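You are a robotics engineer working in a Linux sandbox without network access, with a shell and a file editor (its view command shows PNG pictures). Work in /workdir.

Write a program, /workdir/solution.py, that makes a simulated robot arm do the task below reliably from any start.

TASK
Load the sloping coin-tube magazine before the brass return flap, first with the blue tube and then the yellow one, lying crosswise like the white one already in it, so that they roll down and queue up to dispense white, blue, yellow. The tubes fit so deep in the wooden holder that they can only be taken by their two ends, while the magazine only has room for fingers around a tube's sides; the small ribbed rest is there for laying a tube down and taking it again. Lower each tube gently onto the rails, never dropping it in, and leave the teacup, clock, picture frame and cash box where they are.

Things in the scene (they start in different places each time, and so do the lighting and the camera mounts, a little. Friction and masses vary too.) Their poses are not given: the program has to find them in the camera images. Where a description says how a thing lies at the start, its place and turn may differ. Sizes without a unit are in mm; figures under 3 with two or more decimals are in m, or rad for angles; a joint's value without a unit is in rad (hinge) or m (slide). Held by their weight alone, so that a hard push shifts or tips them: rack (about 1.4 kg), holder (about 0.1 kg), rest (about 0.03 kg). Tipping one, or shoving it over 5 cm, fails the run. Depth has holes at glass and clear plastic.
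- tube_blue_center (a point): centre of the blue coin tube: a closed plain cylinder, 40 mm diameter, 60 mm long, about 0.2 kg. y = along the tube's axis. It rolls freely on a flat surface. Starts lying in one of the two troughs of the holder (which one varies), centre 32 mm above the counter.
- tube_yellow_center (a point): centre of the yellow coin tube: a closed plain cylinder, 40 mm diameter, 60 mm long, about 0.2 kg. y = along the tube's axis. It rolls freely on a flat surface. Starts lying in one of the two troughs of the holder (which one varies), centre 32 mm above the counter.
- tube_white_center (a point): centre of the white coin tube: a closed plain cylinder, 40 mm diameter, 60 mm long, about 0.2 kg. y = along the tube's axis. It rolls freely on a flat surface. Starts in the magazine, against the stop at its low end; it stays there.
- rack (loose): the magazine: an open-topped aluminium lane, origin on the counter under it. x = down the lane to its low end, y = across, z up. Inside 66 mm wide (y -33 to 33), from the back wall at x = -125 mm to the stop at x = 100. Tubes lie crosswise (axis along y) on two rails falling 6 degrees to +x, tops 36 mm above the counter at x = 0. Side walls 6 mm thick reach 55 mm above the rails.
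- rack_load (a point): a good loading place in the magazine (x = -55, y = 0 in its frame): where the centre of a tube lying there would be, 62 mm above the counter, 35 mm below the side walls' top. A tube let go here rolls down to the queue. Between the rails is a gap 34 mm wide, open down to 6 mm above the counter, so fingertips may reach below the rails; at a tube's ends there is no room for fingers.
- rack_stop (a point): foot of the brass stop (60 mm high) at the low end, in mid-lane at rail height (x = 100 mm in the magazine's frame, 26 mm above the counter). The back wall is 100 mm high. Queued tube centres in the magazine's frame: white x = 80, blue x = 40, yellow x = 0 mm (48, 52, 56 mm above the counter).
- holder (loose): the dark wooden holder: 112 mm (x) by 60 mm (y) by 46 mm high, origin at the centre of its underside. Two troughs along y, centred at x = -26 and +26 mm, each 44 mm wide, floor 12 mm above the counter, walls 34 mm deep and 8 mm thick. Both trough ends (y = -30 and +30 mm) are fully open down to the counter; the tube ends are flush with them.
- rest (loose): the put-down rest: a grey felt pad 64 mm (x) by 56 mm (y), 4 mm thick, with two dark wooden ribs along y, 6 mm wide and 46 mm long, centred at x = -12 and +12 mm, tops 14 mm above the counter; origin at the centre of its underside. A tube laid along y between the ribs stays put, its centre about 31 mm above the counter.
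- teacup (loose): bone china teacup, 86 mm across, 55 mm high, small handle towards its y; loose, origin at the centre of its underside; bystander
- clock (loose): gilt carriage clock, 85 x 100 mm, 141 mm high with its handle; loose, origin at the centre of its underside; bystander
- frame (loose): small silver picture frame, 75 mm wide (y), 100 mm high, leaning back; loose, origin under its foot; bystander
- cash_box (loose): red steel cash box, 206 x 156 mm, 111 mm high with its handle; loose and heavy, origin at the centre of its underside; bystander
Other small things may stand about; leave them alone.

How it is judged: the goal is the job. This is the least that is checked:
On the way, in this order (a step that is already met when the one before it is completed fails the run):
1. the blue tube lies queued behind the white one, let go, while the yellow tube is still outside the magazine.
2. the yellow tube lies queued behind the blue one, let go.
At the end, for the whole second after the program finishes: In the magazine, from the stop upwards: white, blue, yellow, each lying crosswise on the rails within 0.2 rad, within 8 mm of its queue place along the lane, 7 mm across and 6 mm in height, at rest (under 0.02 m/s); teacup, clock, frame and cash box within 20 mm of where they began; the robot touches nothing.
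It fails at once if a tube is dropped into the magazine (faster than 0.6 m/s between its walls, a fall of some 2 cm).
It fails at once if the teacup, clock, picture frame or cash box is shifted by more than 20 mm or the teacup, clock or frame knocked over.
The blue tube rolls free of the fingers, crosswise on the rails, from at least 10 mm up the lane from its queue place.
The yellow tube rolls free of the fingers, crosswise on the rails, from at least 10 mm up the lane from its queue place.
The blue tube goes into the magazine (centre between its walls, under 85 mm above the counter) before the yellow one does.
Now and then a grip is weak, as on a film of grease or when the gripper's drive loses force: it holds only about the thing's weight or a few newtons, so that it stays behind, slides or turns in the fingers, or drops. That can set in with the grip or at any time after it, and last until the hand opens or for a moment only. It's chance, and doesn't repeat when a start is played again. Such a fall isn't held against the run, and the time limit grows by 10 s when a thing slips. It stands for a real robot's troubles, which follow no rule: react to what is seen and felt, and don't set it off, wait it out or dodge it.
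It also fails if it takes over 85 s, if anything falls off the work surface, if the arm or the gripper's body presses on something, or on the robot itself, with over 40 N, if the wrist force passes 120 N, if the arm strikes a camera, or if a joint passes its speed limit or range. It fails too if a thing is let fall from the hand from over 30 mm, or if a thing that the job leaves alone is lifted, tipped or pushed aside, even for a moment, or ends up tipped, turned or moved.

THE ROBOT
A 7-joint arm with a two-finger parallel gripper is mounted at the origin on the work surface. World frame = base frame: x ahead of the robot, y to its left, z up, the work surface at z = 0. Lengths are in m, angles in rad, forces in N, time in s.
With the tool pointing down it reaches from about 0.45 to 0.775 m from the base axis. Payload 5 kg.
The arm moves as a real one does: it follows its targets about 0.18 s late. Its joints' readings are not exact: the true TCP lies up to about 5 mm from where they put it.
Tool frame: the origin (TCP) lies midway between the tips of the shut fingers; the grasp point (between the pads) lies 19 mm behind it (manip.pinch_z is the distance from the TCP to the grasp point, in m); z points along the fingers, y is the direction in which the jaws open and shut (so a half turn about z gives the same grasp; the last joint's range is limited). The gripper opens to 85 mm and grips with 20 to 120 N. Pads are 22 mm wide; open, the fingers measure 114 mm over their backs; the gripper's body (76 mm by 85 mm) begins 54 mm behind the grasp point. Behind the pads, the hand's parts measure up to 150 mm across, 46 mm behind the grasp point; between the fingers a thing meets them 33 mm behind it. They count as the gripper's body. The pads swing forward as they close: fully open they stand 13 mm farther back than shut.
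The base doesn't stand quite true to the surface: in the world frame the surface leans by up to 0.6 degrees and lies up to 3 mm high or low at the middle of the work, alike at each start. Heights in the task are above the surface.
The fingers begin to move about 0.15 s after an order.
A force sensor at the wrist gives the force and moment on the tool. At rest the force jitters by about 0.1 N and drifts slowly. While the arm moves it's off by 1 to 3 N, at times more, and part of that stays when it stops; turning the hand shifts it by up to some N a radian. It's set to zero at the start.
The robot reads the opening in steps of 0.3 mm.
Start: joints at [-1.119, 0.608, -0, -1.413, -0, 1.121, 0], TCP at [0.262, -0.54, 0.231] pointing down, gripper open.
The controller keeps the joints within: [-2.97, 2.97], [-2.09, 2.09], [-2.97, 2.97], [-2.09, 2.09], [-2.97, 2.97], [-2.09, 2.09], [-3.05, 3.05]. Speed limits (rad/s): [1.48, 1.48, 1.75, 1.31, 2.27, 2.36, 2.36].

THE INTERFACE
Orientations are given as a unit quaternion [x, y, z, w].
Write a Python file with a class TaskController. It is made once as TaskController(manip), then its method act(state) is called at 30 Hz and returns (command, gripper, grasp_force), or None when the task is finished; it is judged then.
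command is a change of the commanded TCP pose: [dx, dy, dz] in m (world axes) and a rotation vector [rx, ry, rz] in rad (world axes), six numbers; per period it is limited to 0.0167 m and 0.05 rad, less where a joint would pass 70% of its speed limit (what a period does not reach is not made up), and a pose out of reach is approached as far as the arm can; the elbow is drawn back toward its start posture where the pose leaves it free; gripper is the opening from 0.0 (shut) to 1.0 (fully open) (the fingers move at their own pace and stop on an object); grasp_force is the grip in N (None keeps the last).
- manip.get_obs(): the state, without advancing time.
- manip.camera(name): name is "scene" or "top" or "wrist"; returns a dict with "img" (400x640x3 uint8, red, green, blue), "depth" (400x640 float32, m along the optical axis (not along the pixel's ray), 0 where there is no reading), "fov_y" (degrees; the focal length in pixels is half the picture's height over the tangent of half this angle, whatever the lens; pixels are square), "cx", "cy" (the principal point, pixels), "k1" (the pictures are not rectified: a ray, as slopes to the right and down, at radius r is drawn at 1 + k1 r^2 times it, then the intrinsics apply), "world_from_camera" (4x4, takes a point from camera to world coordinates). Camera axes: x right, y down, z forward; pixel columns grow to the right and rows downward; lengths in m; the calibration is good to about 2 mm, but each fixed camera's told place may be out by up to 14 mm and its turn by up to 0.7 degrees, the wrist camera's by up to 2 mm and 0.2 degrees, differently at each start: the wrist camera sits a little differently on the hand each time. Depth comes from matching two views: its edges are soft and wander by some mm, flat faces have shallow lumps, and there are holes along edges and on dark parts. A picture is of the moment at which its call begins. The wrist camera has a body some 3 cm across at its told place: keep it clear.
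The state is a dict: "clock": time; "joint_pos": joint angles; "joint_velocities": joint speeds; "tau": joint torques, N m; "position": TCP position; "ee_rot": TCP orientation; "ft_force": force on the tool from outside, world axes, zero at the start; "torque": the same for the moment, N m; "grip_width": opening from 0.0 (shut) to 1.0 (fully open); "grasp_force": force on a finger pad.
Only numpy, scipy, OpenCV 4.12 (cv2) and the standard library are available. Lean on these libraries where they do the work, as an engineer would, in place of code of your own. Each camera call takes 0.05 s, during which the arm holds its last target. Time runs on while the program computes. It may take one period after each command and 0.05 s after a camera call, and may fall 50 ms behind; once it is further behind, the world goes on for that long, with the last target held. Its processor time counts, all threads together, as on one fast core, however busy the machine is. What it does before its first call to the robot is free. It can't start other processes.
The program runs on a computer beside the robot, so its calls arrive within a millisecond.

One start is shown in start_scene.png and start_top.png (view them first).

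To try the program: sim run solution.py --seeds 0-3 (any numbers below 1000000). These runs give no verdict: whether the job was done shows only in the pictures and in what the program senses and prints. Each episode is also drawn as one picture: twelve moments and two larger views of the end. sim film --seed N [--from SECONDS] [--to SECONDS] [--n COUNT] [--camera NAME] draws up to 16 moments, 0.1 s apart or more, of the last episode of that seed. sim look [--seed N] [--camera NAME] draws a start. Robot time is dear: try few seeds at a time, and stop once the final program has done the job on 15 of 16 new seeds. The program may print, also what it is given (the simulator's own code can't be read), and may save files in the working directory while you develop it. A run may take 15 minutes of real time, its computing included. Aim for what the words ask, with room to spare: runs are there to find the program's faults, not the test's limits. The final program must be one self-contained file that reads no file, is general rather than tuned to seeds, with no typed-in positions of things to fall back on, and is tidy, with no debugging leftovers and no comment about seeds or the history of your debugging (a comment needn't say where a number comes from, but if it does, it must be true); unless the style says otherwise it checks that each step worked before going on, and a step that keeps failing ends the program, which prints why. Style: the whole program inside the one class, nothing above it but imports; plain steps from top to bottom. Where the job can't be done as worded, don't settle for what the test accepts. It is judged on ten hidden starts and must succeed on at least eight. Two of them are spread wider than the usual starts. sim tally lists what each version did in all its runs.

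View /workdir/start_scene.png

View /workdir/start_top.png

```bash
cd /workdir; ls -la; sim --help; sim run --help; sim look --help; sim film --help; nproc; python3 -c "import numpy,scipy,cv2;print(numpy.__version__,scipy.__version__,cv2.__version__)"
```

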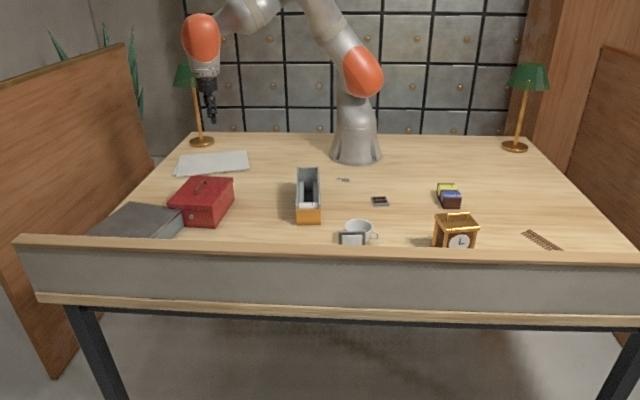

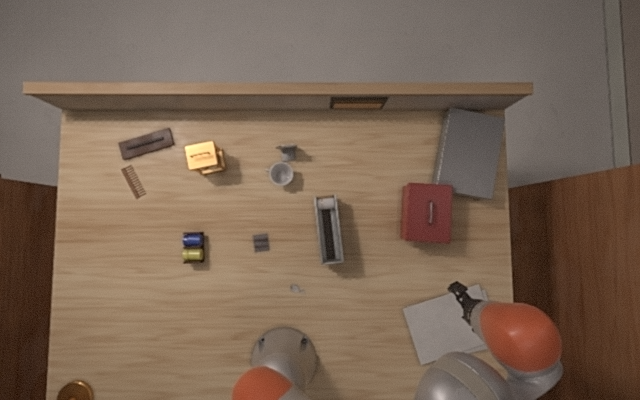

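```text
total 656
drwxr-xr-x  3 agent agent   4096 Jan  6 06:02 .
drwxr-xr-x 23 root  root    4096 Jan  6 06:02 ..
drwxr-xr-x  2 agent agent   4096 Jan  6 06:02 pics
-rw-r--r--  1 agent agent 316673 Jan  1  1970 start_scene.png
-rw-r--r--  1 agent agent 339676 Jan  1  1970 start_top.png
usage: sim [-h] {run,look,film,tally} ...

positional arguments:
  {run,look,film,tally}

options:
  -h, --help            show this help message and exit
usage: sim run [-h] [--seeds SEEDS] [--film] program

positional arguments:
  program

options:
  -h, --help     show this help message and exit
  --seeds SEEDS
  --film
usage: sim look [-h] [--seed SEED] [--camera CAMERA]

options:
  -h, --help       show this help message and exit
  --seed SEED
  --camera CAMERA
usage: sim film [-h] [--seed SEED] [--from START] [--to STOP] [--n N]
                [--camera CAMERA]

options:
  -h, --help       show this help message and exit
  --seed SEED
  --from START
  --to STOP
  --n N
  --camera CAMERA
4
2.3.5 1.16.1 4.12.0
```

```bash
cd /workdir; for s in 1 2 3 4 5 6; do sim look --seed $s --camera top; done; sim look --seed 1 --camera wrist; ls pics; sim tally
```

```text
picture: /workdir/pics/look_1.png
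picture: /workdir/pics/look_2.png
picture: /workdir/pics/look_3.png
picture: /workdir/pics/look_4.png
picture: /workdir/pics/look_5.png
picture: /workdir/pics/look_6.png
picture: /workdir/pics/look_7.png
look_1.png
look_2.png
look_3.png
look_4.png
look_5.png
look_6.png
look_7.png
no runs yet
```

```bash
cd /workdir; python3 -c "
import cv2,numpy as np
im=[cv2.imread(f'pics/look_{i}.png') for i in range(1,8)]
print([i.shape for i in im])
im=[cv2.resize(i,(640,400)) for i in im]
cv2.imwrite('m.png',np.vstack([np.hstack(im[0:2]),np.hstack(im[2:4]),np.hstack(im[4:6])]))"
```

View /workdir/m.png

View /workdir/pics/look_7.png

```text
[(400, 640, 3), (400, 640, 3), (400, 640, 3), (400, 640, 3), (400, 640, 3), (400, 640, 3), (400, 640, 3)]
```

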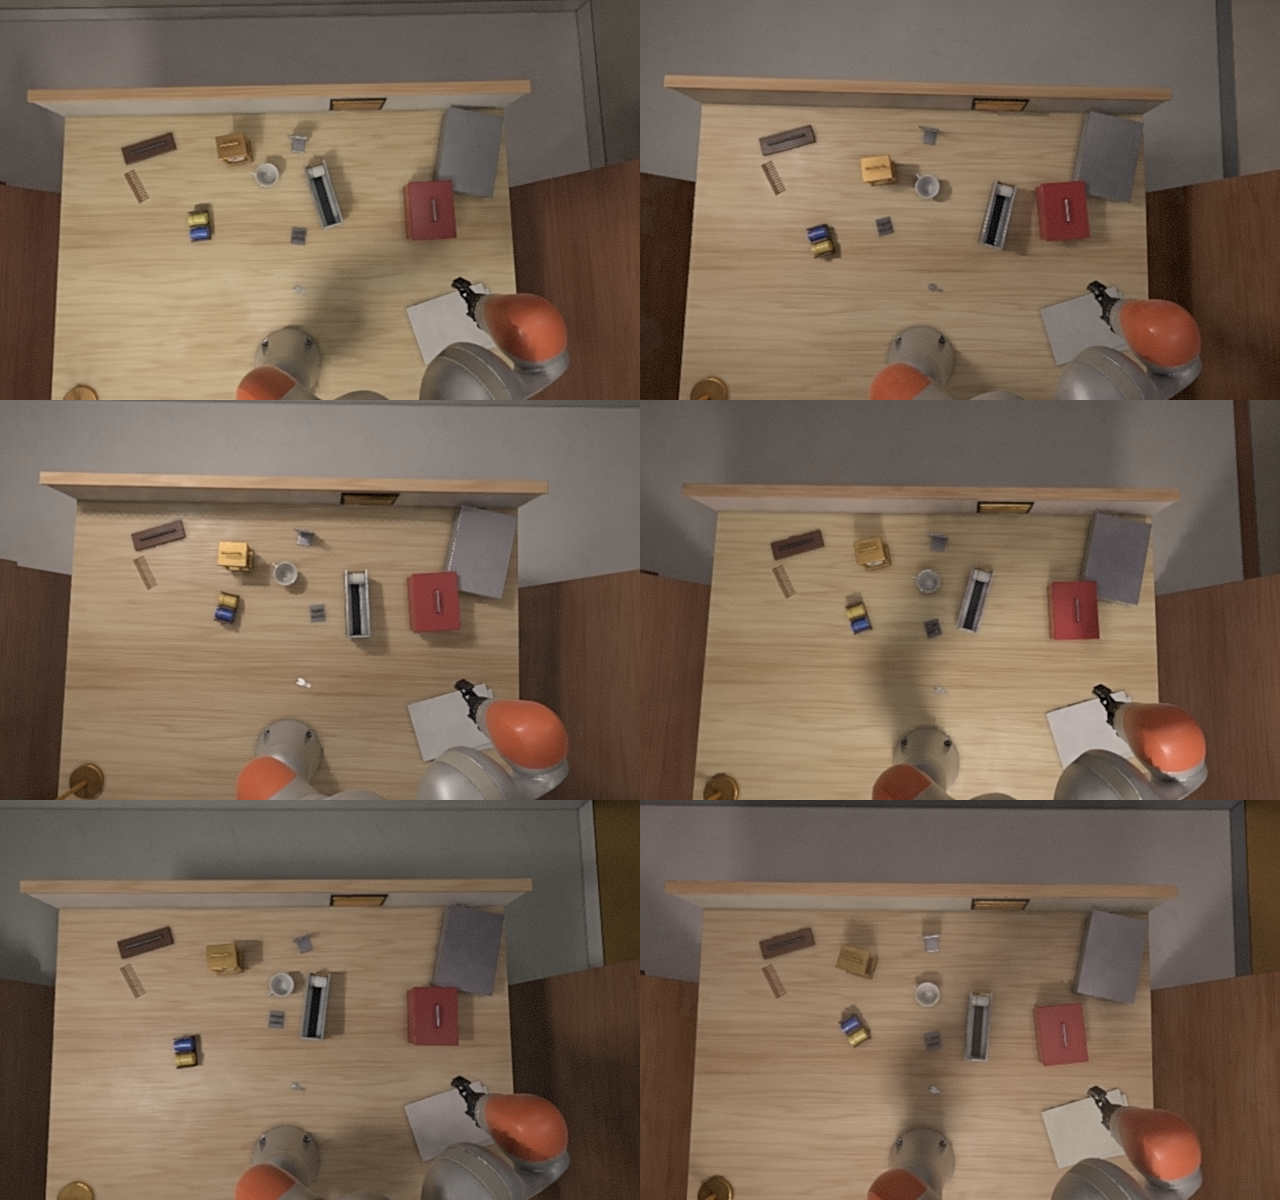

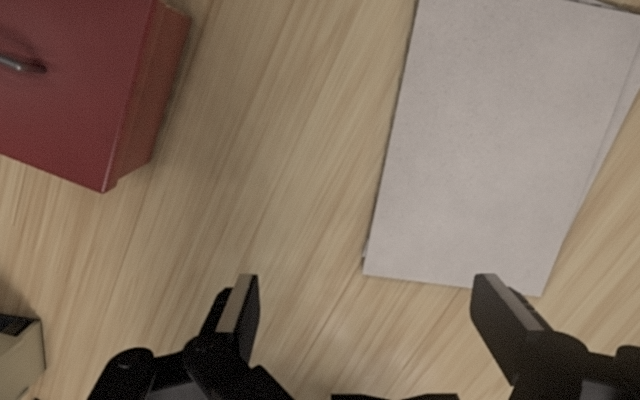

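```bash
cd /workdir; mkdir -p dev data; cat > dev/dump.py <<'E'
import numpy as np, pickle, time, os
class TaskController:
    def __init__(s, manip):
        s.m=manip
    def act(s,st):
        d={n:s.m.camera(n) for n in ('top','scene','wrist')}
        d['st']=st
        pickle.dump(d,open('/workdir/data/start_%d.pkl'%(time.time()*1000),'wb'))
        np.set_printoptions(precision=4,suppress=True)
        print(st, s.m.pinch_z, [a for a in dir(s.m) if a[0]!='_'])
        for n in ('top','scene','wrist'):
            print(n,{k:v for k,v in d[n].items() if k not in('img','depth')})
        return None
E
time sim run dev/dump.py --seeds 0-5 | head -90; ls data
```

```text
seed 0: ran (1.45 s)
  peaks (forces smoothed over 0.04 s; joint_speed as a share of its limit): {'wrist_N': 0.02, 'joint_speed': 0.0}
  printed:
    {'clock': 0.0, 'joint_pos': array([-1.119 ,  0.6078,  0.    , -1.4132, -0.    ,  1.1206,  0.    ]), 'joint_velocities': array([-0.0011, -0.0005, -0.0009,  0.    ,  0.0004,  0.0016,  0.0002]), 'tau': array([ -0.47  , -58.4902,  -0.7258,  23.7674,  -0.6559,   0.0209,
             0.0135]), 'position': array([ 0.2619, -0.5398,  0.2313]), 'ee_rot': array([ 0.8475, -0.5308,  0.    , -0.    ]), 'ft_force': array([0., 0., 0.]), 'torque': array([-0.0031, -0.002 , -0.0047]), 'grasp_force': 0.0, 'grip_width': 1.0000819672131147} 0.0187 ['MotionError', 'camera', 'get_obs', 'pinch_z']
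    top {'fov_y': 63.28220424687512, 'cx': 317.0844365085096, 'cy': 201.34585669059913, 'k1': 0.005214777779387121, 'world_from_camera': array([[-0.0131, -0.9967,  0.08  ,  0.4901],
           [-0.9999,  0.0129, -0.0026, -0.1211],
           [ 0.0016, -0.08  , -0.9968,  1.2085],
           [ 0.    ,  0.    ,  0.    ,  1.    ]])}
    scene {'fov_y': 51.582232513012364, 'cx': 320.24003599240655, 'cy': 205.78947009838632, 'k1': -0.0603390943000168, 'world_from_camera': array([[-0.083 ,  0.4986, -0.8629,  1.7062],
           [ 0.9965,  0.0513, -0.0662, -0.0185],
           [ 0.0112, -0.8653, -0.5011,  0.7367],
           [ 0.    ,  0.    ,  0.    ,  1.    ]])}
    wrist {'fov_y': 56.696110720600586, 'cx': 322.0208598309037, 'cy': 199.05517477946756, 'k1': -0.024502782209949687, 'world_from_camera': array([[-0.8993, -0.414 , -0.1411,  0.3142],
           [-0.4374,  0.8517,  0.2887, -0.606 ],
           [ 0.0006,  0.3213, -0.947 ,  0.3744],
           [ 0.    ,  0.    ,  0.    ,  1.    ]])}
seed 1: ran (1.45 s)
  peaks (forces smoothed over 0.04 s; joint_speed as a share of its limit): {'wrist_N': 0.02, 'joint_speed': 0.0}
  printed:
    {'clock': 0.0, 'joint_pos': array([-1.119 ,  0.6078,  0.    , -1.4132,  0.    ,  1.1206, -0.    ]), 'joint_velocities': array([-0.0009, -0.    ,  0.0012,  0.001 ,  0.0006,  0.0007,  0.0005]), 'tau': array([ -0.468 , -58.4755,  -0.7187,  23.7848,  -0.6428,   0.0266,
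             0.0132]), 'position': array([ 0.2619, -0.5398,  0.2313]), 'ee_rot': array([ 0.8475, -0.5308, -0.    , -0.    ]), 'ft_force': array([0., 0., 0.]), 'torque': array([ 0.0047, -0.0107,  0.0032]), 'grasp_force': 0.0, 'grip_width': 1.0000819672131147} 0.0187 ['MotionError', 'camera', 'get_obs', 'pinch_z']
    top {'fov_y': 63.28220424687512, 'cx': 317.0844365085096, 'cy': 201.34585669059913, 'k1': 0.005214777779387121, 'world_from_camera': array([[-0.0198, -0.9957,  0.0905,  0.4626],
           [-0.9998,  0.0204,  0.0058, -0.1075],
           [-0.0076, -0.0904, -0.9959,  1.223 ],
           [ 0.    ,  0.    ,  0.    ,  1.    ]])}
    scene {'fov_y': 51.582232513012364, 'cx': 320.24003599240655, 'cy': 205.78947009838632, 'k1': -0.0603390943000168, 'world_from_camera': array([[-0.0627,  0.4868, -0.8713,  1.7129],
           [ 0.998 ,  0.0402, -0.0494, -0.0376],
           [ 0.011 , -0.8726, -0.4883,  0.6907],
           [ 0.    ,  0.    ,  0.    ,  1.    ]])}
    wrist {'fov_y': 56.696110720600586, 'cx': 322.0208598309037, 'cy': 199.05517477946756, 'k1': -0.024502782209949687, 'world_from_camera': array([[-0.8993, -0.414 , -0.1411,  0.3142],
           [-0.4374,  0.8517,  0.2887, -0.606 ],
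           [ 0.0006,  0.3213, -0.947 ,  0.3744],
           [ 0.    ,  0.    ,  0.    ,  1.    ]])}
seed 2: ran (1.45 s)
  peaks (forces smoothed over 0.04 s; joint_speed as a share of its limit): {'wrist_N': 0.02, 'joint_speed': 0.0}
  printed:
    {'clock': 0.0, 'joint_pos': array([-1.119 ,  0.6078,  0.    , -1.4132, -0.    ,  1.1206,  0.    ]), 'joint_velocities': array([ 0.0008,  0.0004,  0.0007, -0.0008,  0.0004,  0.0001,  0.0001]), 'tau': array([ -0.4703, -58.489 ,  -0.7406,  23.7673,  -0.6519,   0.0219,
            -0.0023]), 'position': array([ 0.2619, -0.5398,  0.2313]), 'ee_rot': array([ 0.8475, -0.5308, -0.    , -0.    ]), 'ft_force': array([0., 0., 0.]), 'torque': array([ 0.0012,  0.0061, -0.0033]), 'grasp_force': 0.0, 'grip_width': 1.0000819672131147} 0.0187 ['MotionError', 'camera', 'get_obs', 'pinch_z']
    top {'fov_y': 63.28220424687512, 'cx': 317.0844365085096, 'cy': 201.34585669059913, 'k1': 0.005214777779387121, 'world_from_camera': array([[ 0.0131, -0.9959,  0.0893,  0.4809],
           [-0.9996, -0.0152, -0.0228, -0.0944],
           [ 0.0241, -0.089 , -0.9957,  1.2374],
           [ 0.    ,  0.    ,  0.    ,  1.    ]])}
    scene {'fov_y': 51.582232513012364, 'cx': 320.24003599240655, 'cy': 205.78947009838632, 'k1': -0.0603390943000168, 'world_from_camera': array([[-0.0883,  0.4983, -0.8625,  1.7231],
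           [ 0.996 ,  0.0307, -0.0842, -0.0059],
           [-0.0154, -0.8665, -0.499 ,  0.7147],
           [ 0.    ,  0.    ,  0.    ,  1.    ]])}
    wrist {'fov_y': 56.696110720600586, 'cx': 322.0208598309037, 'cy': 199.05517477946756, 'k1': -0.024502782209949687, 'world_from_camera': array([[-0.8993, -0.414 , -0.1411,  0.3142],
           [-0.4374,  0.8517,  0.2887, -0.606 ],
           [ 0.0006,  0.3213, -0.947 ,  0.3744],
           [ 0.    ,  0.    ,  0.    ,  1.    ]])}
seed 3: ran (1.45 s)
  peaks (forces smoothed over 0.04 s; joint_speed as a share of its limit): {'wrist_N': 0.02, 'joint_speed': 0.0}
  printed:
    {'clock': 0.0, 'joint_pos': array([-1.119 ,  0.6078, -0.    , -1.4132,  0.    ,  1.1206,  0.    ]), 'joint_velocities': array([ 0.0002,  0.0006, -0.0002, -0.0005, -0.0001, -0.0008, -0.    ]), 'tau': array([ -0.4554, -58.4827,  -0.733 ,  23.7539,  -0.6522,   0.0304,
             0.0163]), 'position': array([ 0.2619, -0.5398,  0.2313]), 'ee_rot': array([ 0.8475, -0.5308, -0.    , -0.    ]), 'ft_force': array([0., 0., 0.]), 'torque': array([-0.0031, -0.0043, -0.0066]), 'grasp_force': 0.0, 'grip_width': 1.0000819672131147} 0.0187 ['MotionError', 'camera', 'get_obs', 'pinch_z']
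    top {'fov_y': 63.28220424687512, 'cx': 317.0844365085096, 'cy': 201.34585669059913, 'k1': 0.005214777779387121, 'world_from_camera': array([[ 0.0238, -0.9982,  0.0556,  0.493 ],
           [-0.9997, -0.0235,  0.0054, -0.1107],
           [-0.0041, -0.0557, -0.9984,  1.2367],
           [ 0.    ,  0.    ,  0.    ,  1.    ]])}
    scene {'fov_y': 51.582232513012364, 'cx': 320.24003599240655, 'cy': 205.78947009838632, 'k1': -0.0603390943000168, 'world_from_camera': array([[-0.0854,  0.5009, -0.8613,  1.7249],
           [ 0.9963,  0.0341, -0.0789, -0.0195],
           [-0.0102, -0.8648, -0.502 ,  0.7166],
           [ 0.    ,  0.    ,  0.    ,  1.    ]])}
    wrist {'fov_y': 56.696110720600586, 'cx': 322.0208598309037, 'cy': 199.05517477946756, 'k1': -0.024502782209949687, 'world_from_camera': array([[-0.8993, -0.414 , -0.1411,  0.3142],
           [-0.4374,  0.8517,  0.2887, -0.606 ],
           [ 0.0006,  0.3213, -0.947 ,  0.3744],
           [ 0.    ,  0.    ,  0.    ,  1.    ]])}
seed 4: ran (1.45 s)
  peaks (forces smoothed over 0.04 s; joint_speed as a share of its limit): {'wrist_N': 0.02, 'joint_speed': 0.0}
  printed:
    {'clock': 0.0, 'joint_pos': array([-1.119 ,  0.6078,  0.    , -1.4132,  0.    ,  1.1206, -0.    ]), 'joint_velocities': array([-0.0003, -0.0005, -0.0005,  0.0003,  0.0003, -0.0004, -0.    ]), 'tau': array([ -0.465 , -58.5008,  -0.7383,  23.7699,  -0.6589,   0.0412,
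            -0.0059]), 'position': array([ 0.2619, -0.5398,  0.2313]), 'ee_rot': array([ 0.8475, -0.5308, -0.    , -0.    ]), 'ft_force': array([0., 0., 0.]), 'torque': array([ 0.0122, -0.0088,  0.0131]), 'grasp_force': 0.0, 'grip_width': 1.0000819672131147} 0.0187 ['MotionError', 'camera', 'get_obs', 'pinch_z']
    top {'fov_y': 63.28220424687512, 'cx': 317.0844365085096, 'cy': 201.34585669059913, 'k1': 0.005214777779387121, 'world_from_camera': array([[ 0.0069, -0.9956,  0.0936,  0.4653],
           [-0.9998, -0.0054,  0.0165, -0.1218],
           [-0.016 , -0.0937, -0.9955,  1.2229],
           [ 0.    ,  0.    ,  0.    ,  1.    ]])}
    scene {'fov_y': 51.582232513012364, 'cx': 320.24003599240655, 'cy': 205.78947009838632, 'k1': -0.0603390943000168, 'world_from_camera': array([[-0.0799,  0.4794, -0.8739,  1.7216],
           [ 0.9968,  0.0301, -0.0746,  0.0031],
           [-0.0094, -0.8771, -0.4803,  0.723 ],
           [ 0.    ,  0.    ,  0.    ,  1.    ]])}
    wrist {'fov_y': 56.696110720600586, 'cx': 322.0208598309037, 'cy': 199.05517477946756, 'k1': -0.024502782209949687, 'world_from_camera': array([[-0.8993, -0.414 , -0.1411,  0.3142],
           [-0.4374,  0.8517,  0.2887, -0.606 ],
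           [ 0.0006,  0.3213, -0.947 ,  0.3744],
           [ 0.    ,  0.    ,  0.    ,  1.    ]])}
seed 5: ran (1.45 s)
  peaks (forces smoothed over 0.04 s; joint_speed as a share of its limit): {'wrist_N': 0.02, 'joint_speed': 0.0}
  printed:
    {'clock': 0.0, 'joint_pos': array([-1.119 ,  0.6078,  0.    , -1.4132,  0.    ,  1.1206, -0.    ]), 'joint_velocities': array([-0.0005, -0.001 ,  0.0004,  0.    ,  0.0004, -0.0016, -0.0007]), 'tau': array([ -0.4589, -58.5043,  -0.7249,  23.7472,  -0.6615,   0.0183,
             0.0194]), 'position': array([ 0.2619, -0.5398,  0.2313]), 'ee_rot': array([ 0.8475, -0.5308, -0.    , -0.    ]), 'ft_force': array([0., 0., 0.]), 'torque': array([-0.001 ,  0.0028,  0.0044]), 'grasp_force': 0.0, 'grip_width': 1.0000819672131147} 0.0187 ['MotionError', 'camera', 'get_obs', 'pinch_z']
start_1799215462958.pkl
start_1799215462984.pkl
start_1799215463248.pkl
start_1799215464964.pkl
start_1799215470230.pkl
start_1799215471172.pkl

real	0m17.973s
user	0m0.071s
sys	0m0.023s
```

```bash
cd /workdir; cat > dev/u.py <<'E'
import numpy as np, cv2, pickle, glob
from scipy.spatial.transform import Rotation as R
np.set_printoptions(precision=4,suppress=True,linewidth=160)
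def rays(c):
    f=200/np.tan(np.radians(c['fov_y'])/2)
    u,v=np.meshgrid(np.arange(640.),np.arange(400.))
    K=np.array([[f,0,c['cx']],[0,f,c['cy']],[0,0,1]])
    p=cv2.undistortPoints(np.stack([u,v],-1).reshape(-1,1,2),K,np.array([c['k1'],0,0,0])).reshape(400,640,2)
    return np.dstack([p,np.ones((400,640))])
def cloud(c):
    T=c['world_from_camera']
    return (rays(c)*c['depth'][...,None])@T[:3,:3].T+T[:3,3]
def hcol(z,lo,hi,valid):
    im=cv2.applyColorMap(np.clip((z-lo)/(hi-lo)*255,0,255).astype(np.uint8),cv2.COLORMAP_TURBO); im[~valid]=0; return im
E
cat > dev/v1.py <<'E'
from u import *
rows=[]
for f in sorted(glob.glob('../data/start_*'))[:3]:
    d=pickle.load(open(f,'rb')); c=d['top']; P=cloud(c)
    a=c['img'][120:290,150:420,::-1]; b=hcol(P[...,2],-.02,.12,c['depth']>0)[120:290,150:420]
    rows.append(cv2.resize(np.hstack([a,b]),None,fx=3,fy=3,interpolation=cv2.INTER_NEAREST))
    st=d['st']; Rt=R.from_quat(st['ee_rot']).as_matrix(); T=d['wrist']['world_from_camera']
    print(Rt.T@(T[:3,3]-st['position']),'\n',Rt.T@T[:3,:3],'\n',Rt)
cv2.imwrite('../m.png',np.vstack(rows))
c=d['wrist'];P=cloud(c)
cv2.imwrite('../m2.png',np.hstack([c['img'][...,::-1],hcol(P[...,2],-.01,.02,c['depth']>0),hcol(P[...,2],.2,.32,c['depth']>0)]))
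E
cd dev; python3 v1.py
```

View /workdir/m.png

View /workdir/m2.png

```text
[ 0.0824 -0.0181 -0.143 ] 
 [[ 0.0009 -0.947  -0.3213]
 [ 1.      0.0006  0.0009]
 [-0.0006 -0.3213  0.947 ]] 
 [[ 0.4366 -0.8997  0.    ]
 [-0.8997 -0.4366  0.    ]
 [-0.     -0.     -1.    ]]
[ 0.0824 -0.0181 -0.143 ] 
 [[ 0.0009 -0.947  -0.3213]
 [ 1.      0.0006  0.0009]
 [-0.0006 -0.3213  0.947 ]] 
 [[ 0.4366 -0.8997 -0.    ]
 [-0.8997 -0.4366  0.    ]
 [-0.      0.     -1.    ]]
[ 0.0824 -0.0181 -0.143 ] 
 [[ 0.0009 -0.947  -0.3213]
 [ 1.      0.0006  0.0009]
 [-0.0006 -0.3213  0.947 ]] 
 [[ 0.4366 -0.8997 -0.    ]
 [-0.8997 -0.4366  0.    ]
 [-0.     -0.     -1.    ]]
```

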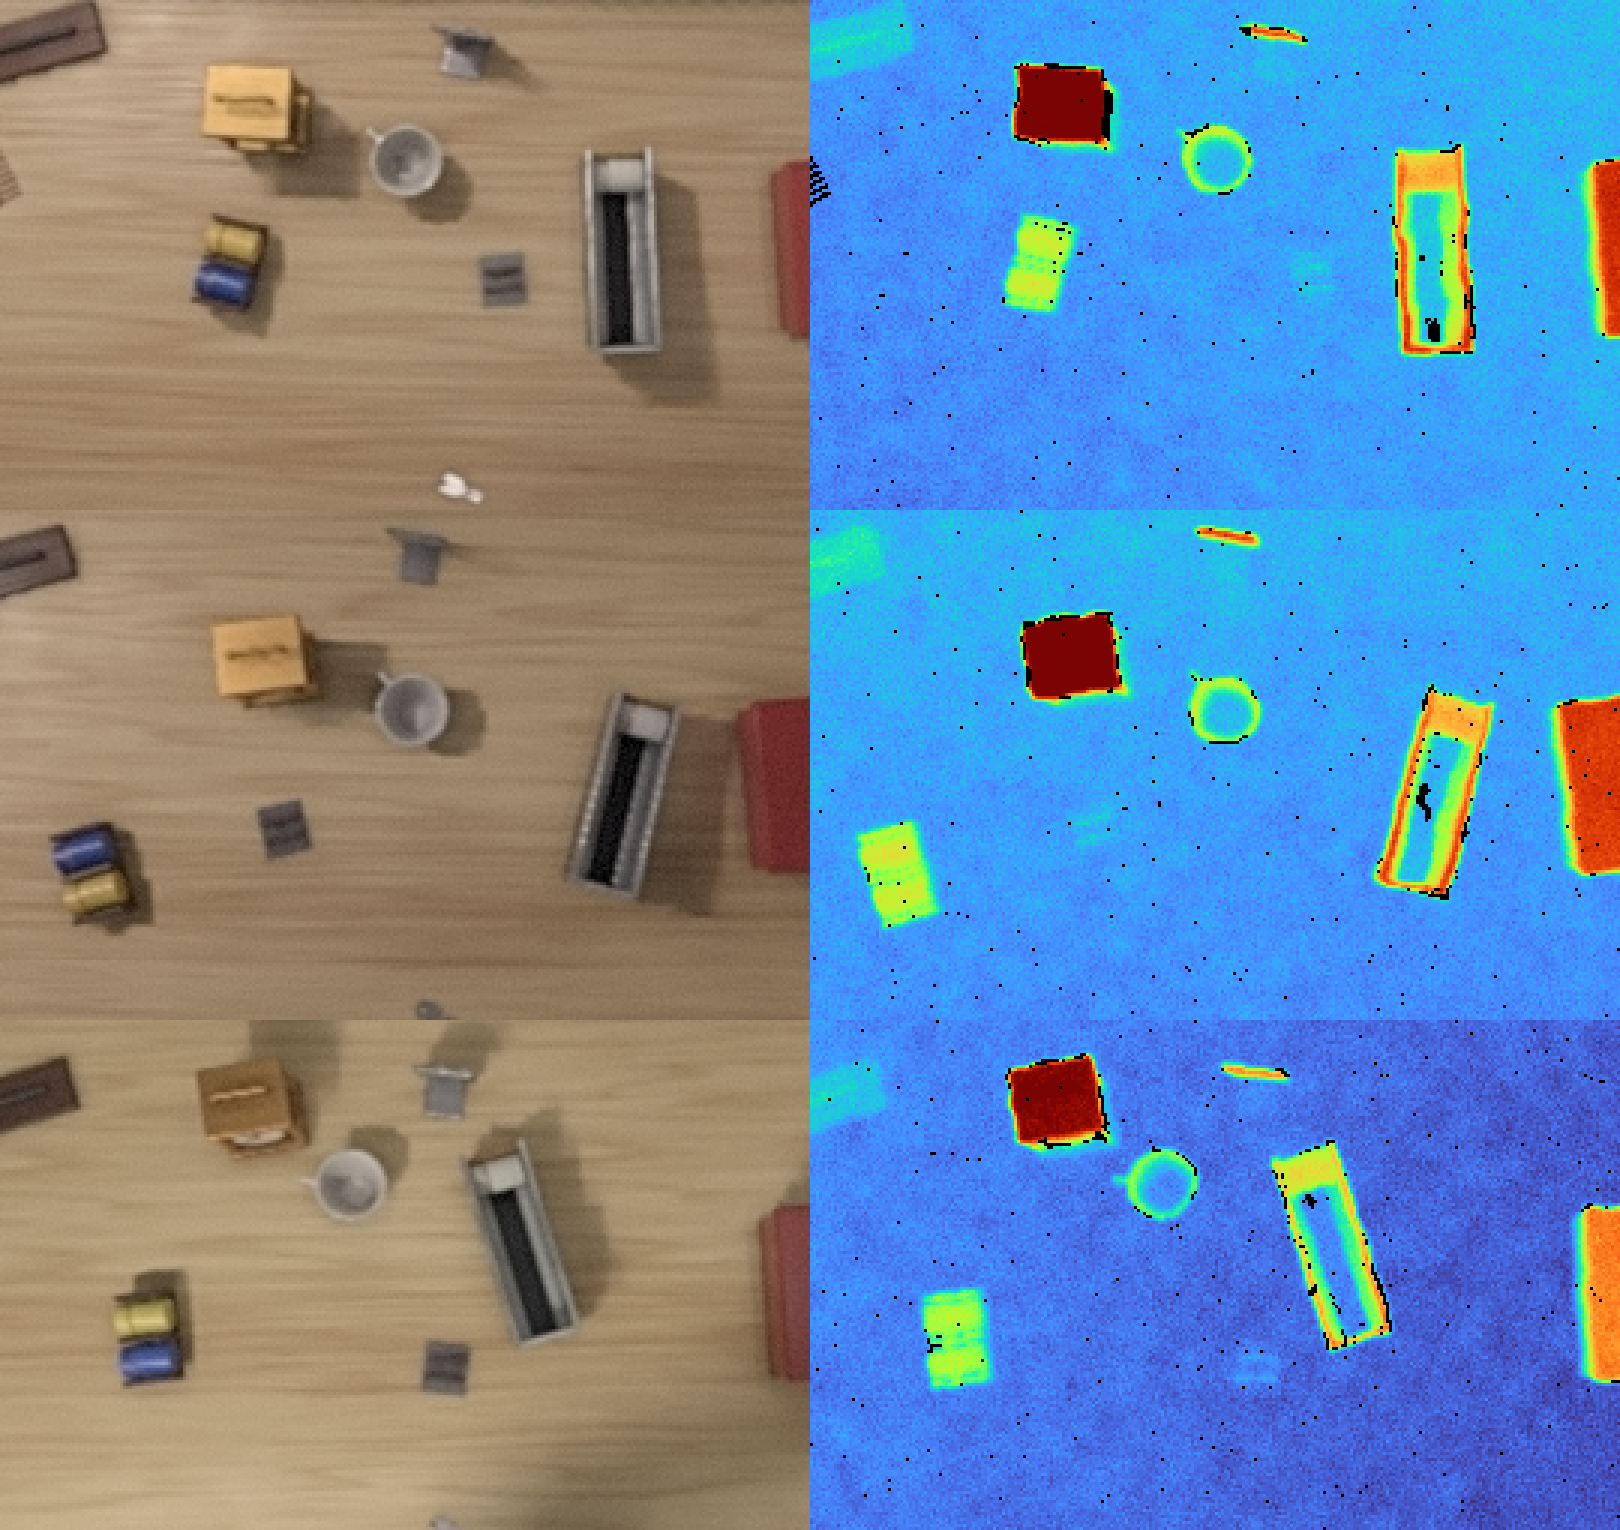

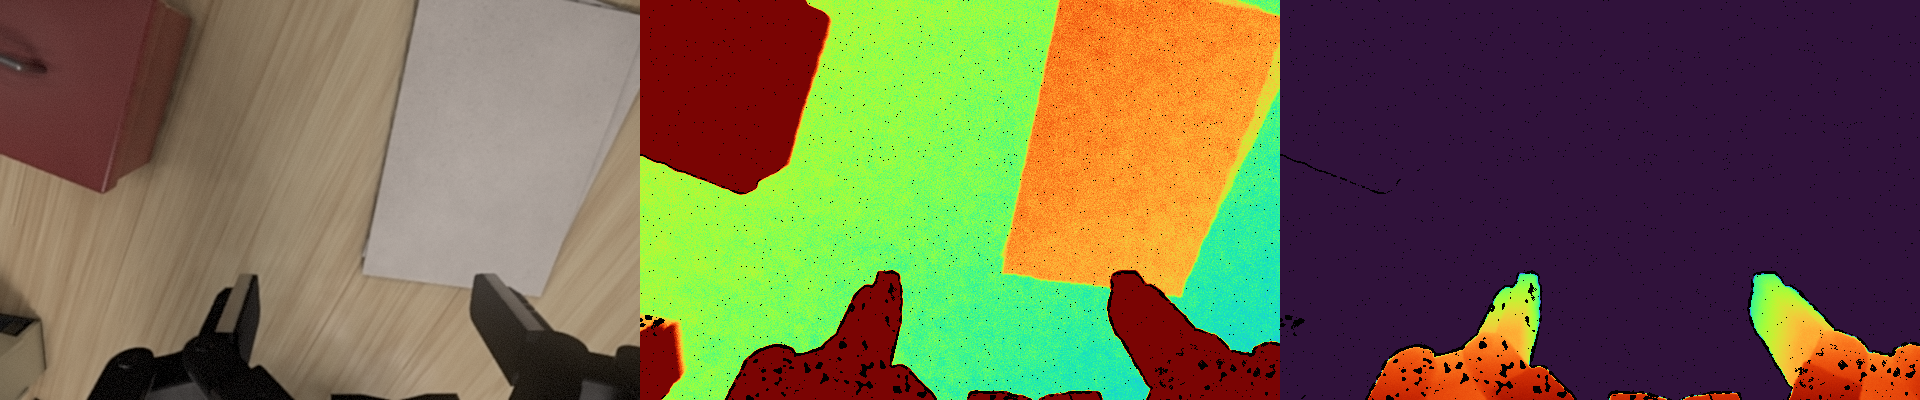

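```bash
cd /workdir/dev; cat > v2.py <<'E'
from u import *
rows=[]
for f in sorted(glob.glob('../data/start_*')):
    d=pickle.load(open(f,'rb')); c=d['top']; P=cloud(c)
    m=(c['depth']>0)&(P[...,0]>.3)&(P[...,0]<.85)&(abs(P[...,1])<.5)
    p=P[m]; A=np.c_[p[:,:2],np.ones(len(p))]; w=np.array([0,0,np.median(p[:,2])])
    for t in (.02,.008,.005):
        k=abs(A@w-p[:,2])<t; w=np.linalg.lstsq(A[k],p[k,2],rcond=None)[0]
    print(w,np.std((A@w-p[:,2])[k]))
    h=P[...,2]-P[...,0]*w[0]-P[...,1]*w[1]-w[2]
    hsv=cv2.cvtColor(c['img'],cv2.COLOR_RGB2HSV)
    sl=np.s_[120:290,150:420]
    print('table',np.median(hsv[m&(abs(h)<.004)],0))
    n,l,s,ce=cv2.connectedComponentsWithStats((m&(h>.03)).astype(np.uint8))
    for i in range(1,n):
        if s[i,4]>50: print('  ',np.median(P[l==i],0),s[i,4],np.percentile(h[l==i],90).round(3),np.median(hsv[l==i],0))
    rows.append(np.hstack([c['img'][sl][...,::-1],hcol(hsv[...,0],0,60,m)[sl],hcol(hsv[...,1],0,200,m)[sl],hcol(h,-.005,.02,m)[sl]]))
cv2.imwrite('../m.png',cv2.resize(np.vstack(rows),None,fx=1.6,fy=1.6))
E
python3 v2.py
```

View /workdir/m.png

```text
[ 0.0064 -0.0081  0.0053] 0.00230815623259191
table [ 16.  86. 163.]
   [ 0.8105 -0.0542  0.0803] 61 0.084 [ 13.  52. 128.]
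   [0.7085 0.1903 0.1254] 752 0.122 [ 17. 121. 218.]
   [0.6763 0.0253 0.048 ] 155 0.046 [ 15.  45. 147.]
   [ 0.5601 -0.2559  0.0696] 1078 0.082 [ 14.  25. 130.]
   [ 0.5663 -0.4652  0.1032] 1190 0.094 [  1. 145. 132.]
   [0.5272 0.2296 0.0511] 478 0.052 [ 20.  112.5 109. ]
   [ 0.307  -0.4926  0.5723] 306 0.588 [  8. 165. 173.]
[0.0132 0.0023 0.0017] 0.002309696182759212
table [ 16.  87. 151.]
   [0.688  0.1576 0.129 ] 792 0.123 [ 17. 129. 182.]
   [ 0.654  -0.0018  0.0493] 158 0.046 [ 12.  31. 123.]
   [ 0.5429 -0.2797  0.0707] 1069 0.083 [ 10.  25. 103.]
   [ 0.558  -0.4573  0.0995] 1401 0.095 [  1. 157. 108.]
   [0.4385 0.3729 0.0532] 580 0.053 [ 20. 104. 101.]
   [ 0.3107 -0.4891  0.5686] 588 0.595 [  7. 170. 142.]
[ 0.0054  0.0102 -0.0047] 0.002306045926184927
table [ 18.  86. 170.]
   [0.7585 0.1922 0.1179] 817 0.123 [ 16. 138. 129.]
   [ 0.8033 -0.0323  0.067 ] 71 0.083 [ 17.  41. 136.]
   [ 0.6051 -0.1214  0.0541] 923 0.075 [ 20.  28. 119.]
   [0.6871 0.1008 0.0392] 148 0.045 [ 17.   39.5 161. ]
   [ 0.5267 -0.457   0.0849] 1455 0.095 [  2. 124. 114.]
   [0.4896 0.3318 0.0454] 555 0.052 [ 24. 105. 126.]
   [ 0.3135 -0.4913  0.3179] 93 0.344 [10. 59. 33.]
   [ 0.3071 -0.4896  0.5522] 408 0.594 [  8. 167. 106.]
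[0.0063 0.0023 0.0046] 0.002266759444136439
table [ 16.  84. 168.]
   [ 0.8438 -0.0732  0.0849] 64 0.083 [ 13.  45. 122.]
   [0.7261 0.2514 0.1265] 854 0.121 [ 17. 131. 158.]
   [ 0.6135 -0.1747  0.0627] 913 0.072 [ 11.  29. 134.]
   [ 0.5897 -0.4563  0.0983] 1558 0.094 [  1. 134. 128.]
   [0.6788 0.1036 0.0487] 149 0.046 [ 16.  40. 152.]
   [0.5048 0.3591 0.0526] 547 0.052 [ 23. 104. 124.]
   [ 0.3107 -0.4884  0.5683] 688 0.594 [  8. 167. 143.]
[ 0.0046  0.0012 -0.008 ] 0.002302404376165628
table [ 17.  90. 155.]
   [ 0.8148 -0.0216  0.0641] 63 0.082 [12. 49. 91.]
   [0.7416 0.2039 0.1124] 750 0.123 [ 17. 137. 140.]
   [ 0.5997 -0.1716  0.0495] 829 0.073 [ 10.  32. 118.]
   [0.6635 0.0138 0.0339] 161 0.046 [ 14.  39. 112.]
   [ 0.544  -0.4637  0.0844] 1213 0.094 [  1. 148. 138.]
   [0.5171 0.263  0.038 ] 475 0.051 [ 21. 117. 108.]
   [ 0.305  -0.4926  0.555 ] 210 0.584 [  8. 169. 101.]
[ 0.0074 -0.0003 -0.012 ] 0.0022865792988916705
table [ 15.  85. 149.]
   [ 0.798  -0.0676  0.0603] 67 0.083 [11. 53. 96.]
   [0.7188 0.2024 0.1108] 770 0.123 [ 18. 133. 134.]
   [ 0.5589 -0.1188  0.0472] 933 0.075 [ 15.  20. 107.]
   [0.642  0.0209 0.0319] 176 0.046 [ 14.   31.5 142.5]
   [ 0.5019 -0.4717  0.0819] 942 0.094 [  1. 136. 105.]
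   [0.395  0.3616 0.0354] 557 0.052 [ 21. 110. 110.]
   [ 0.3051 -0.4928  0.5521] 268 0.59 [  8. 171. 127.]
```

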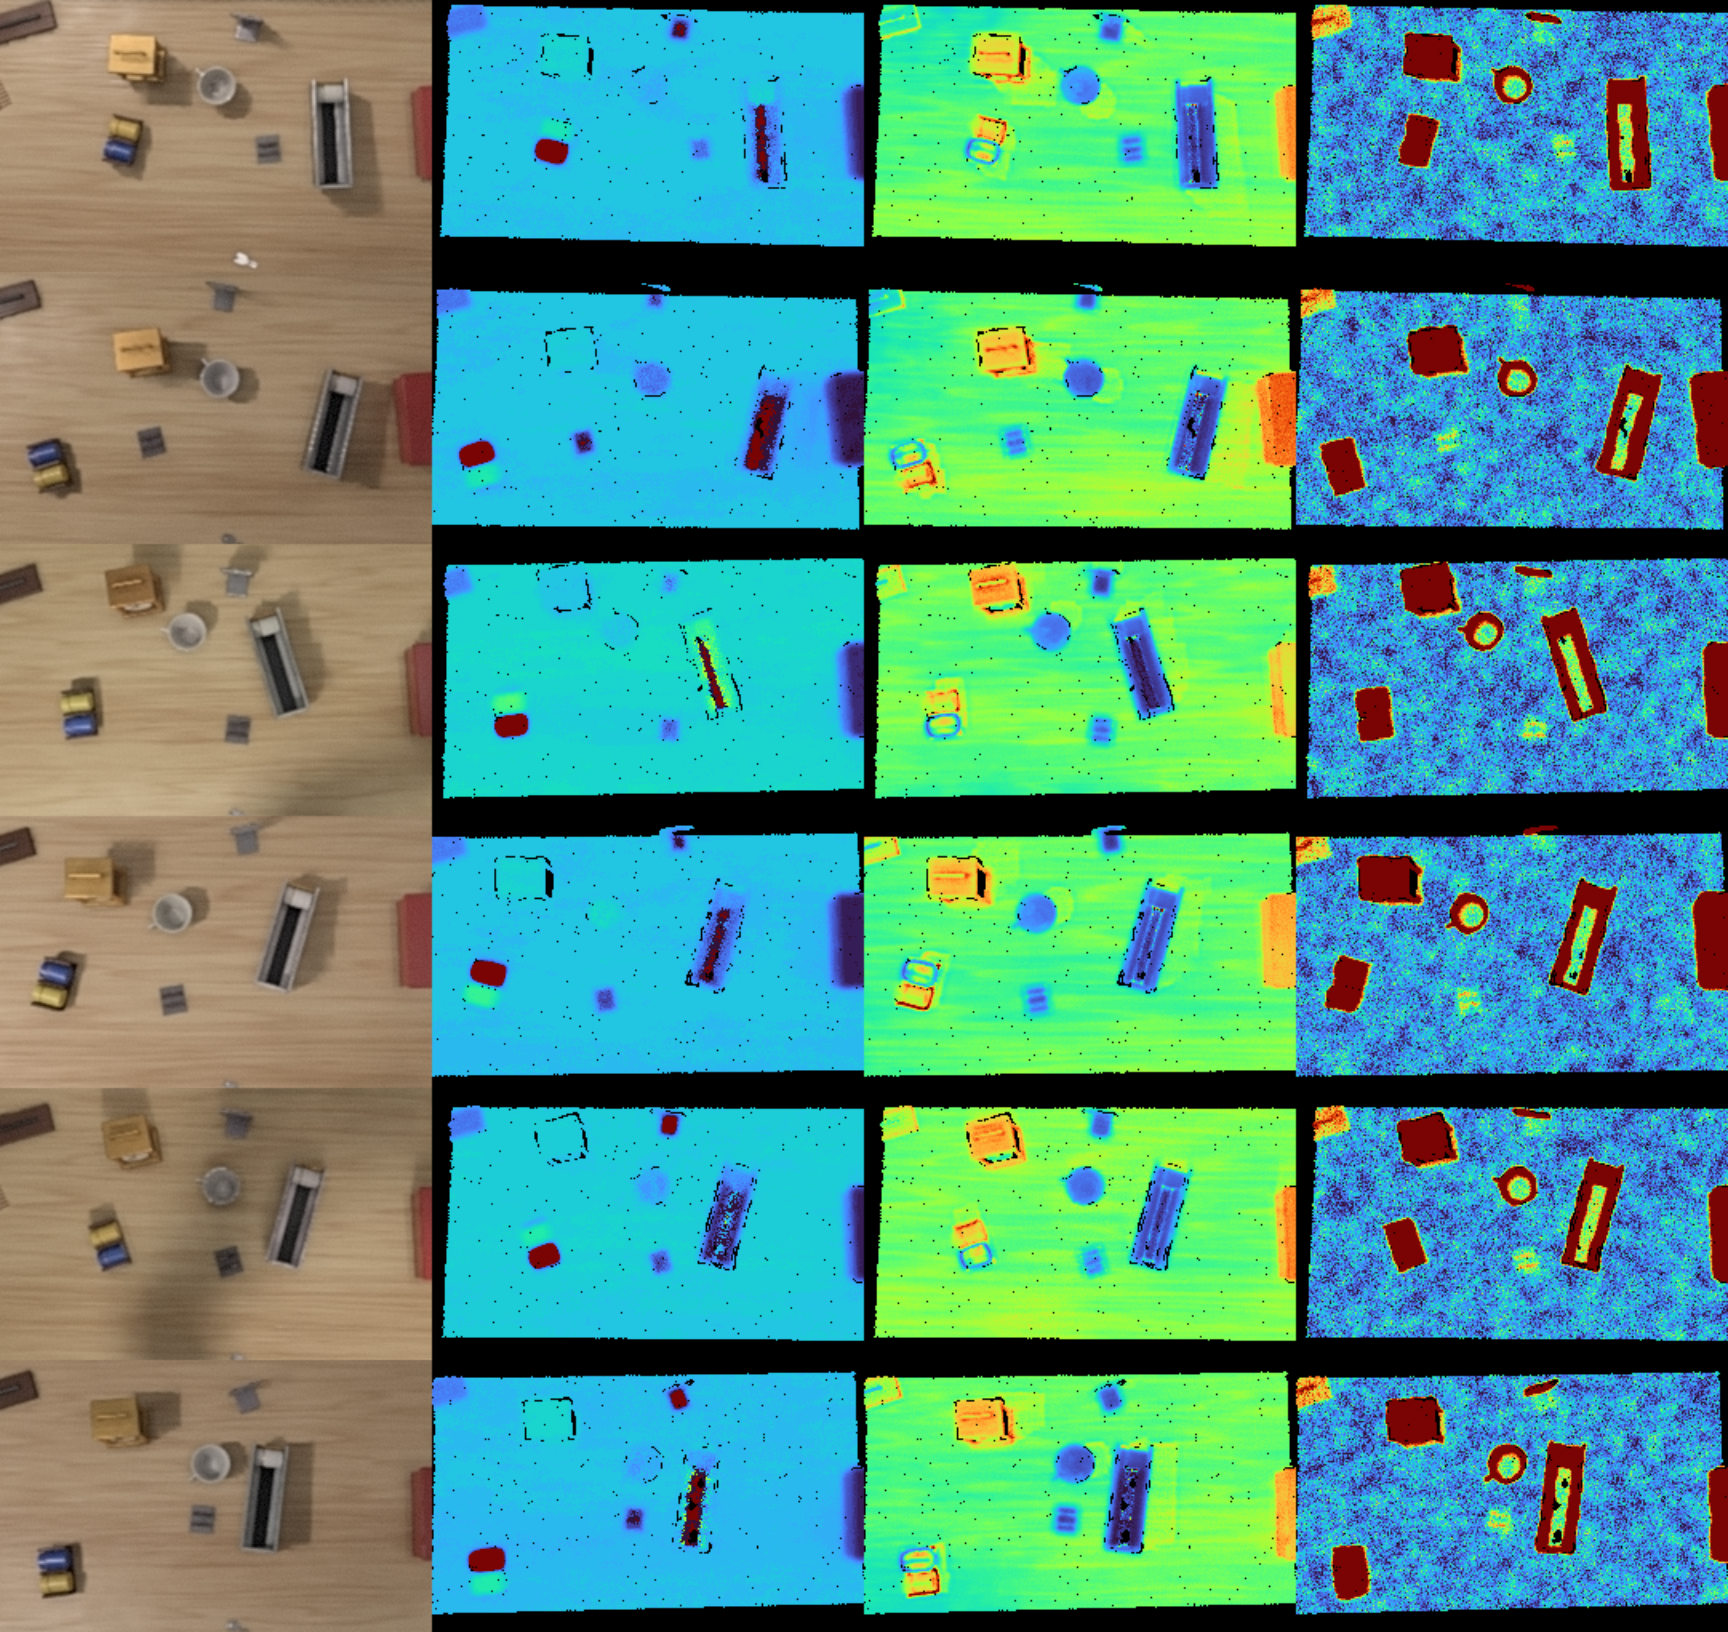

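```bash
cd /workdir/dev; cat > survey.py <<'E'
import numpy as np, cv2, pickle, time
from scipy.spatial.transform import Rotation
class TaskController:
    def __init__(s, manip):
        s.m=manip; s.g=s.run(); s.log=[]; s.shots={}; s.open=1.0; s.force=40.
    def act(s,st):
        s.st=st
        try: c=next(s.g)
        except StopIteration:
            pickle.dump((s.shots,s.log),open('/workdir/data/survey_%d.pkl'%(time.time()*1000),'wb')); return None
        s.log.append((st,s.t.copy(),s.open))
        return c,s.open,s.force
    def pose(s):
        x=Rotation.from_quat(s.st['ee_rot']).as_matrix()[:,0]
        return np.r_[s.st['position'],np.arctan2(x[1],x[0])]
    def move(s,goal,v=.35,w=1.3,settle=.4):
        a=s.t.copy(); d=np.array(goal)-a
        T=max(np.linalg.norm(d[:3])/v,abs(d[3])/w,.2)*1.5
        n=int(T*30)+1
        for i in range(1,n+1):
            u=i/n; nt=a+d*(3*u*u-2*u**3); e=nt-s.t; s.t=nt
            yield np.r_[e[:3],0,0,e[3]]
        yield from s.wait(settle)
    def wait(s,t):
        for i in range(int(t*30)): yield np.zeros(6)
    def shot(s,k,n='wrist'):
        s.shots[k]=(s.m.camera(n),s.st); print(k,s.st['clock'],(s.pose()-s.t).round(4),s.st['ft_force'].round(2),s.st['grip_width'],s.st['grasp_force'])
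    def cloud(s,c):
        f=200/np.tan(np.radians(c['fov_y'])/2)
        u,v=np.meshgrid(np.arange(640.),np.arange(400.))
        x=(u-c['cx'])/f;y=(v-c['cy'])/f;k=1/(1+c['k1']*(x*x+y*y))
        T=c['world_from_camera']
        return (np.dstack([x*k,y*k,np.ones_like(x)])*c['depth'][...,None])@T[:3,:3].T+T[:3,3]
    def run(s):
        s.t=s.pose(); s.shot('top','top'); c=s.shots['top'][0]; P=s.cloud(c)
        m=(c['depth']>0)&(P[...,0]>.3)&(P[...,0]<.75)&(P[...,1]<.5)&(P[...,1]>-.36)
        p=P[m]; A=np.c_[p[:,:2],np.ones(len(p))]; w=np.array([0,0,np.median(p[:,2])])
        for t in (.02,.008,.005):
            k=abs(A@w-p[:,2])<t; w=np.linalg.lstsq(A[k],p[k,2],rcond=None)[0]
        h=P[...,2]-P[...,0]*w[0]-P[...,1]*w[1]-w[2]
        hsv=cv2.cvtColor(c['img'],cv2.COLOR_RGB2HSV)
        n,l,st,ce=cv2.connectedComponentsWithStats((m&(h>.03)).astype(np.uint8))
        def pca(q):
            e=np.linalg.eigh(np.cov(q.T))[1][:,1]; e=e*np.sign(e[0]); return q.mean(0),np.arctan2(e[1],e[0])
        for i in range(1,n):
            t=np.percentile(h[l==i],90)
            if st[i,4]>700 and .06<t<.09: rack,ra=pca(P[l==i][:,:2])
            if st[i,4]>400 and .04<t<.06: hold,ha=pca(P[l==i][:,:2])
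        tall=cv2.dilate((m&(h>.03)).astype(np.uint8),np.ones((15,15)))
        n,l,st,ce=cv2.connectedComponentsWithStats((m&(tall==0)&(hsv[...,1]<55)&(hsv[...,2]<120)&(P[...,0]<.62)).astype(np.uint8))
        rest=P[l==1+st[1:,4].argmax()][:,:2].mean(0)
        print(rack,ra,hold,ha,rest)
        load=rack-.04*np.array([np.cos(ra),np.sin(ra)])
        yield from s.move([*load,.23,ra-np.pi/2]); s.shot('rack_hi')
        yield from s.move([*load,.15,ra-np.pi/2]); s.shot('rack'); s.shot('rack2')
        yield from s.move([*rest,.15,0]); s.shot('rest_hi')
        yield from s.move([*rest,.09,0]); s.shot('rest')
        yield from s.move([*rest,.09,-np.pi/2]); s.shot('rest90')
        yield from s.move([*hold,.12,ha]); s.shot('holder'); s.shot('top2','top')
        s.open=.5; yield from s.wait(1); s.shot('half')
        s.open=0; yield from s.wait(1); s.shot('shut')
E
cd ..; sim run dev/survey.py --seeds 4-5
```

```text
seed 4: ran (15.25 s)
  peaks (forces smoothed over 0.04 s; joint_speed as a share of its limit): {'wrist_N': 2.81, 'joint_speed': 0.48}
  printed:
    top 0.0 [0. 0. 0. 0.] [0. 0. 0.] 1.0000819672131147 0.0
    [ 0.59540302 -0.16960478] -0.25535807209828815 [0.51583049 0.26326995] 0.38700760491614844 [ 0.47771997 -0.01026158]
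    rack_hi 2.5167 [-0.0001 -0.0001 -0.      0.0003] [-0.65  2.83  0.15] 1.0000819672131147 0.0
    rack 3.3333 [-0.      0.      0.0005 -0.    ] [-0.08  2.77  0.28] 1.0000819672131147 0.0
    rack2 3.3333 [-0.      0.      0.0005 -0.    ] [-0.08  2.77  0.28] 1.0000819672131147 0.0
    rest_hi 5.9667 [ 0.     -0.     -0.     -0.0006] [ 4.06 -1.74 -0.17] 1.0000819672131147 0.0
    rest 6.75 [-0.      0.      0.0004 -0.    ] [ 4.04 -1.66 -0.09] 1.0000819672131147 0.0
    rest90 9.0333 [-0.      0.     -0.      0.0007] [-0.39  1.57  0.19] 1.0000819672131147 0.0
    holder 11.75 [-0.     -0.0001 -0.     -0.0006] [ 5.54 -1.1  -0.13] 1.0000819672131147 0.0
    top2 11.75 [-0.     -0.0001 -0.     -0.0006] [ 5.54 -1.1  -0.13] 1.0000819672131147 0.0
    half 12.85 [-0.  0. -0. -0.] [ 5.53 -1.13  0.11] 0.4980327868852459 0.0
    shut 13.9 [-0. -0. -0. -0.] [ 5.58 -1.    0.05] 0.0 0.0
seed 5: ran (14.92 s)
  peaks (forces smoothed over 0.04 s; joint_speed as a share of its limit): {'wrist_N': 2.82, 'joint_speed': 0.46}
  printed:
    top 0.0 [0. 0. 0. 0.] [0. 0. 0.] 1.0000819672131147 0.0
    [ 0.55645482 -0.11473865] -0.14436238424804948 [0.39569809 0.3613206 ] 0.10991592826569113 [0.50640063 0.03379997]
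    rack_hi 2.6167 [-0.0001 -0.0001 -0.      0.0002] [ 2.01 -0.11  0.18] 1.0000819672131147 0.0
    rack 3.4333 [-0.      0.      0.0005 -0.    ] [ 1.71 -0.21 -0.27] 1.0000819672131147 0.0
    rack2 3.4333 [-0.      0.      0.0005 -0.    ] [ 1.71 -0.21 -0.27] 1.0000819672131147 0.0
    rest_hi 5.9333 [-0.     -0.0001 -0.     -0.0007] [-2.08 -2.87  0.09] 1.0000819672131147 0.0
    rest 6.7167 [-0.      0.      0.0004 -0.    ] [-2.04 -3.07  0.13] 1.0000819672131147 0.0
    rest90 9.0 [-0.     -0.     -0.      0.0007] [ 1.55 -0.08 -0.01] 1.0000819672131147 0.0
    holder 11.4167 [ 0.     -0.0001 -0.     -0.0007] [-1.84 -2.87 -0.01] 1.0000819672131147 0.0
    top2 11.4167 [ 0.     -0.0001 -0.     -0.0007] [-1.84 -2.87 -0.01] 1.0000819672131147 0.0
    half 12.5167 [-0. -0. -0. -0.] [-2.   -3.07 -0.21] 0.4980327868852459 0.0
    shut 13.5667 [-0.  0.  0. -0.] [-1.99 -3.04 -0.03] 0.0 0.0
seed 4 drawn, picture: /workdir/pics/film_8_4.png
seed 5 drawn, picture: /workdir/pics/film_8_5.png
2 run
```

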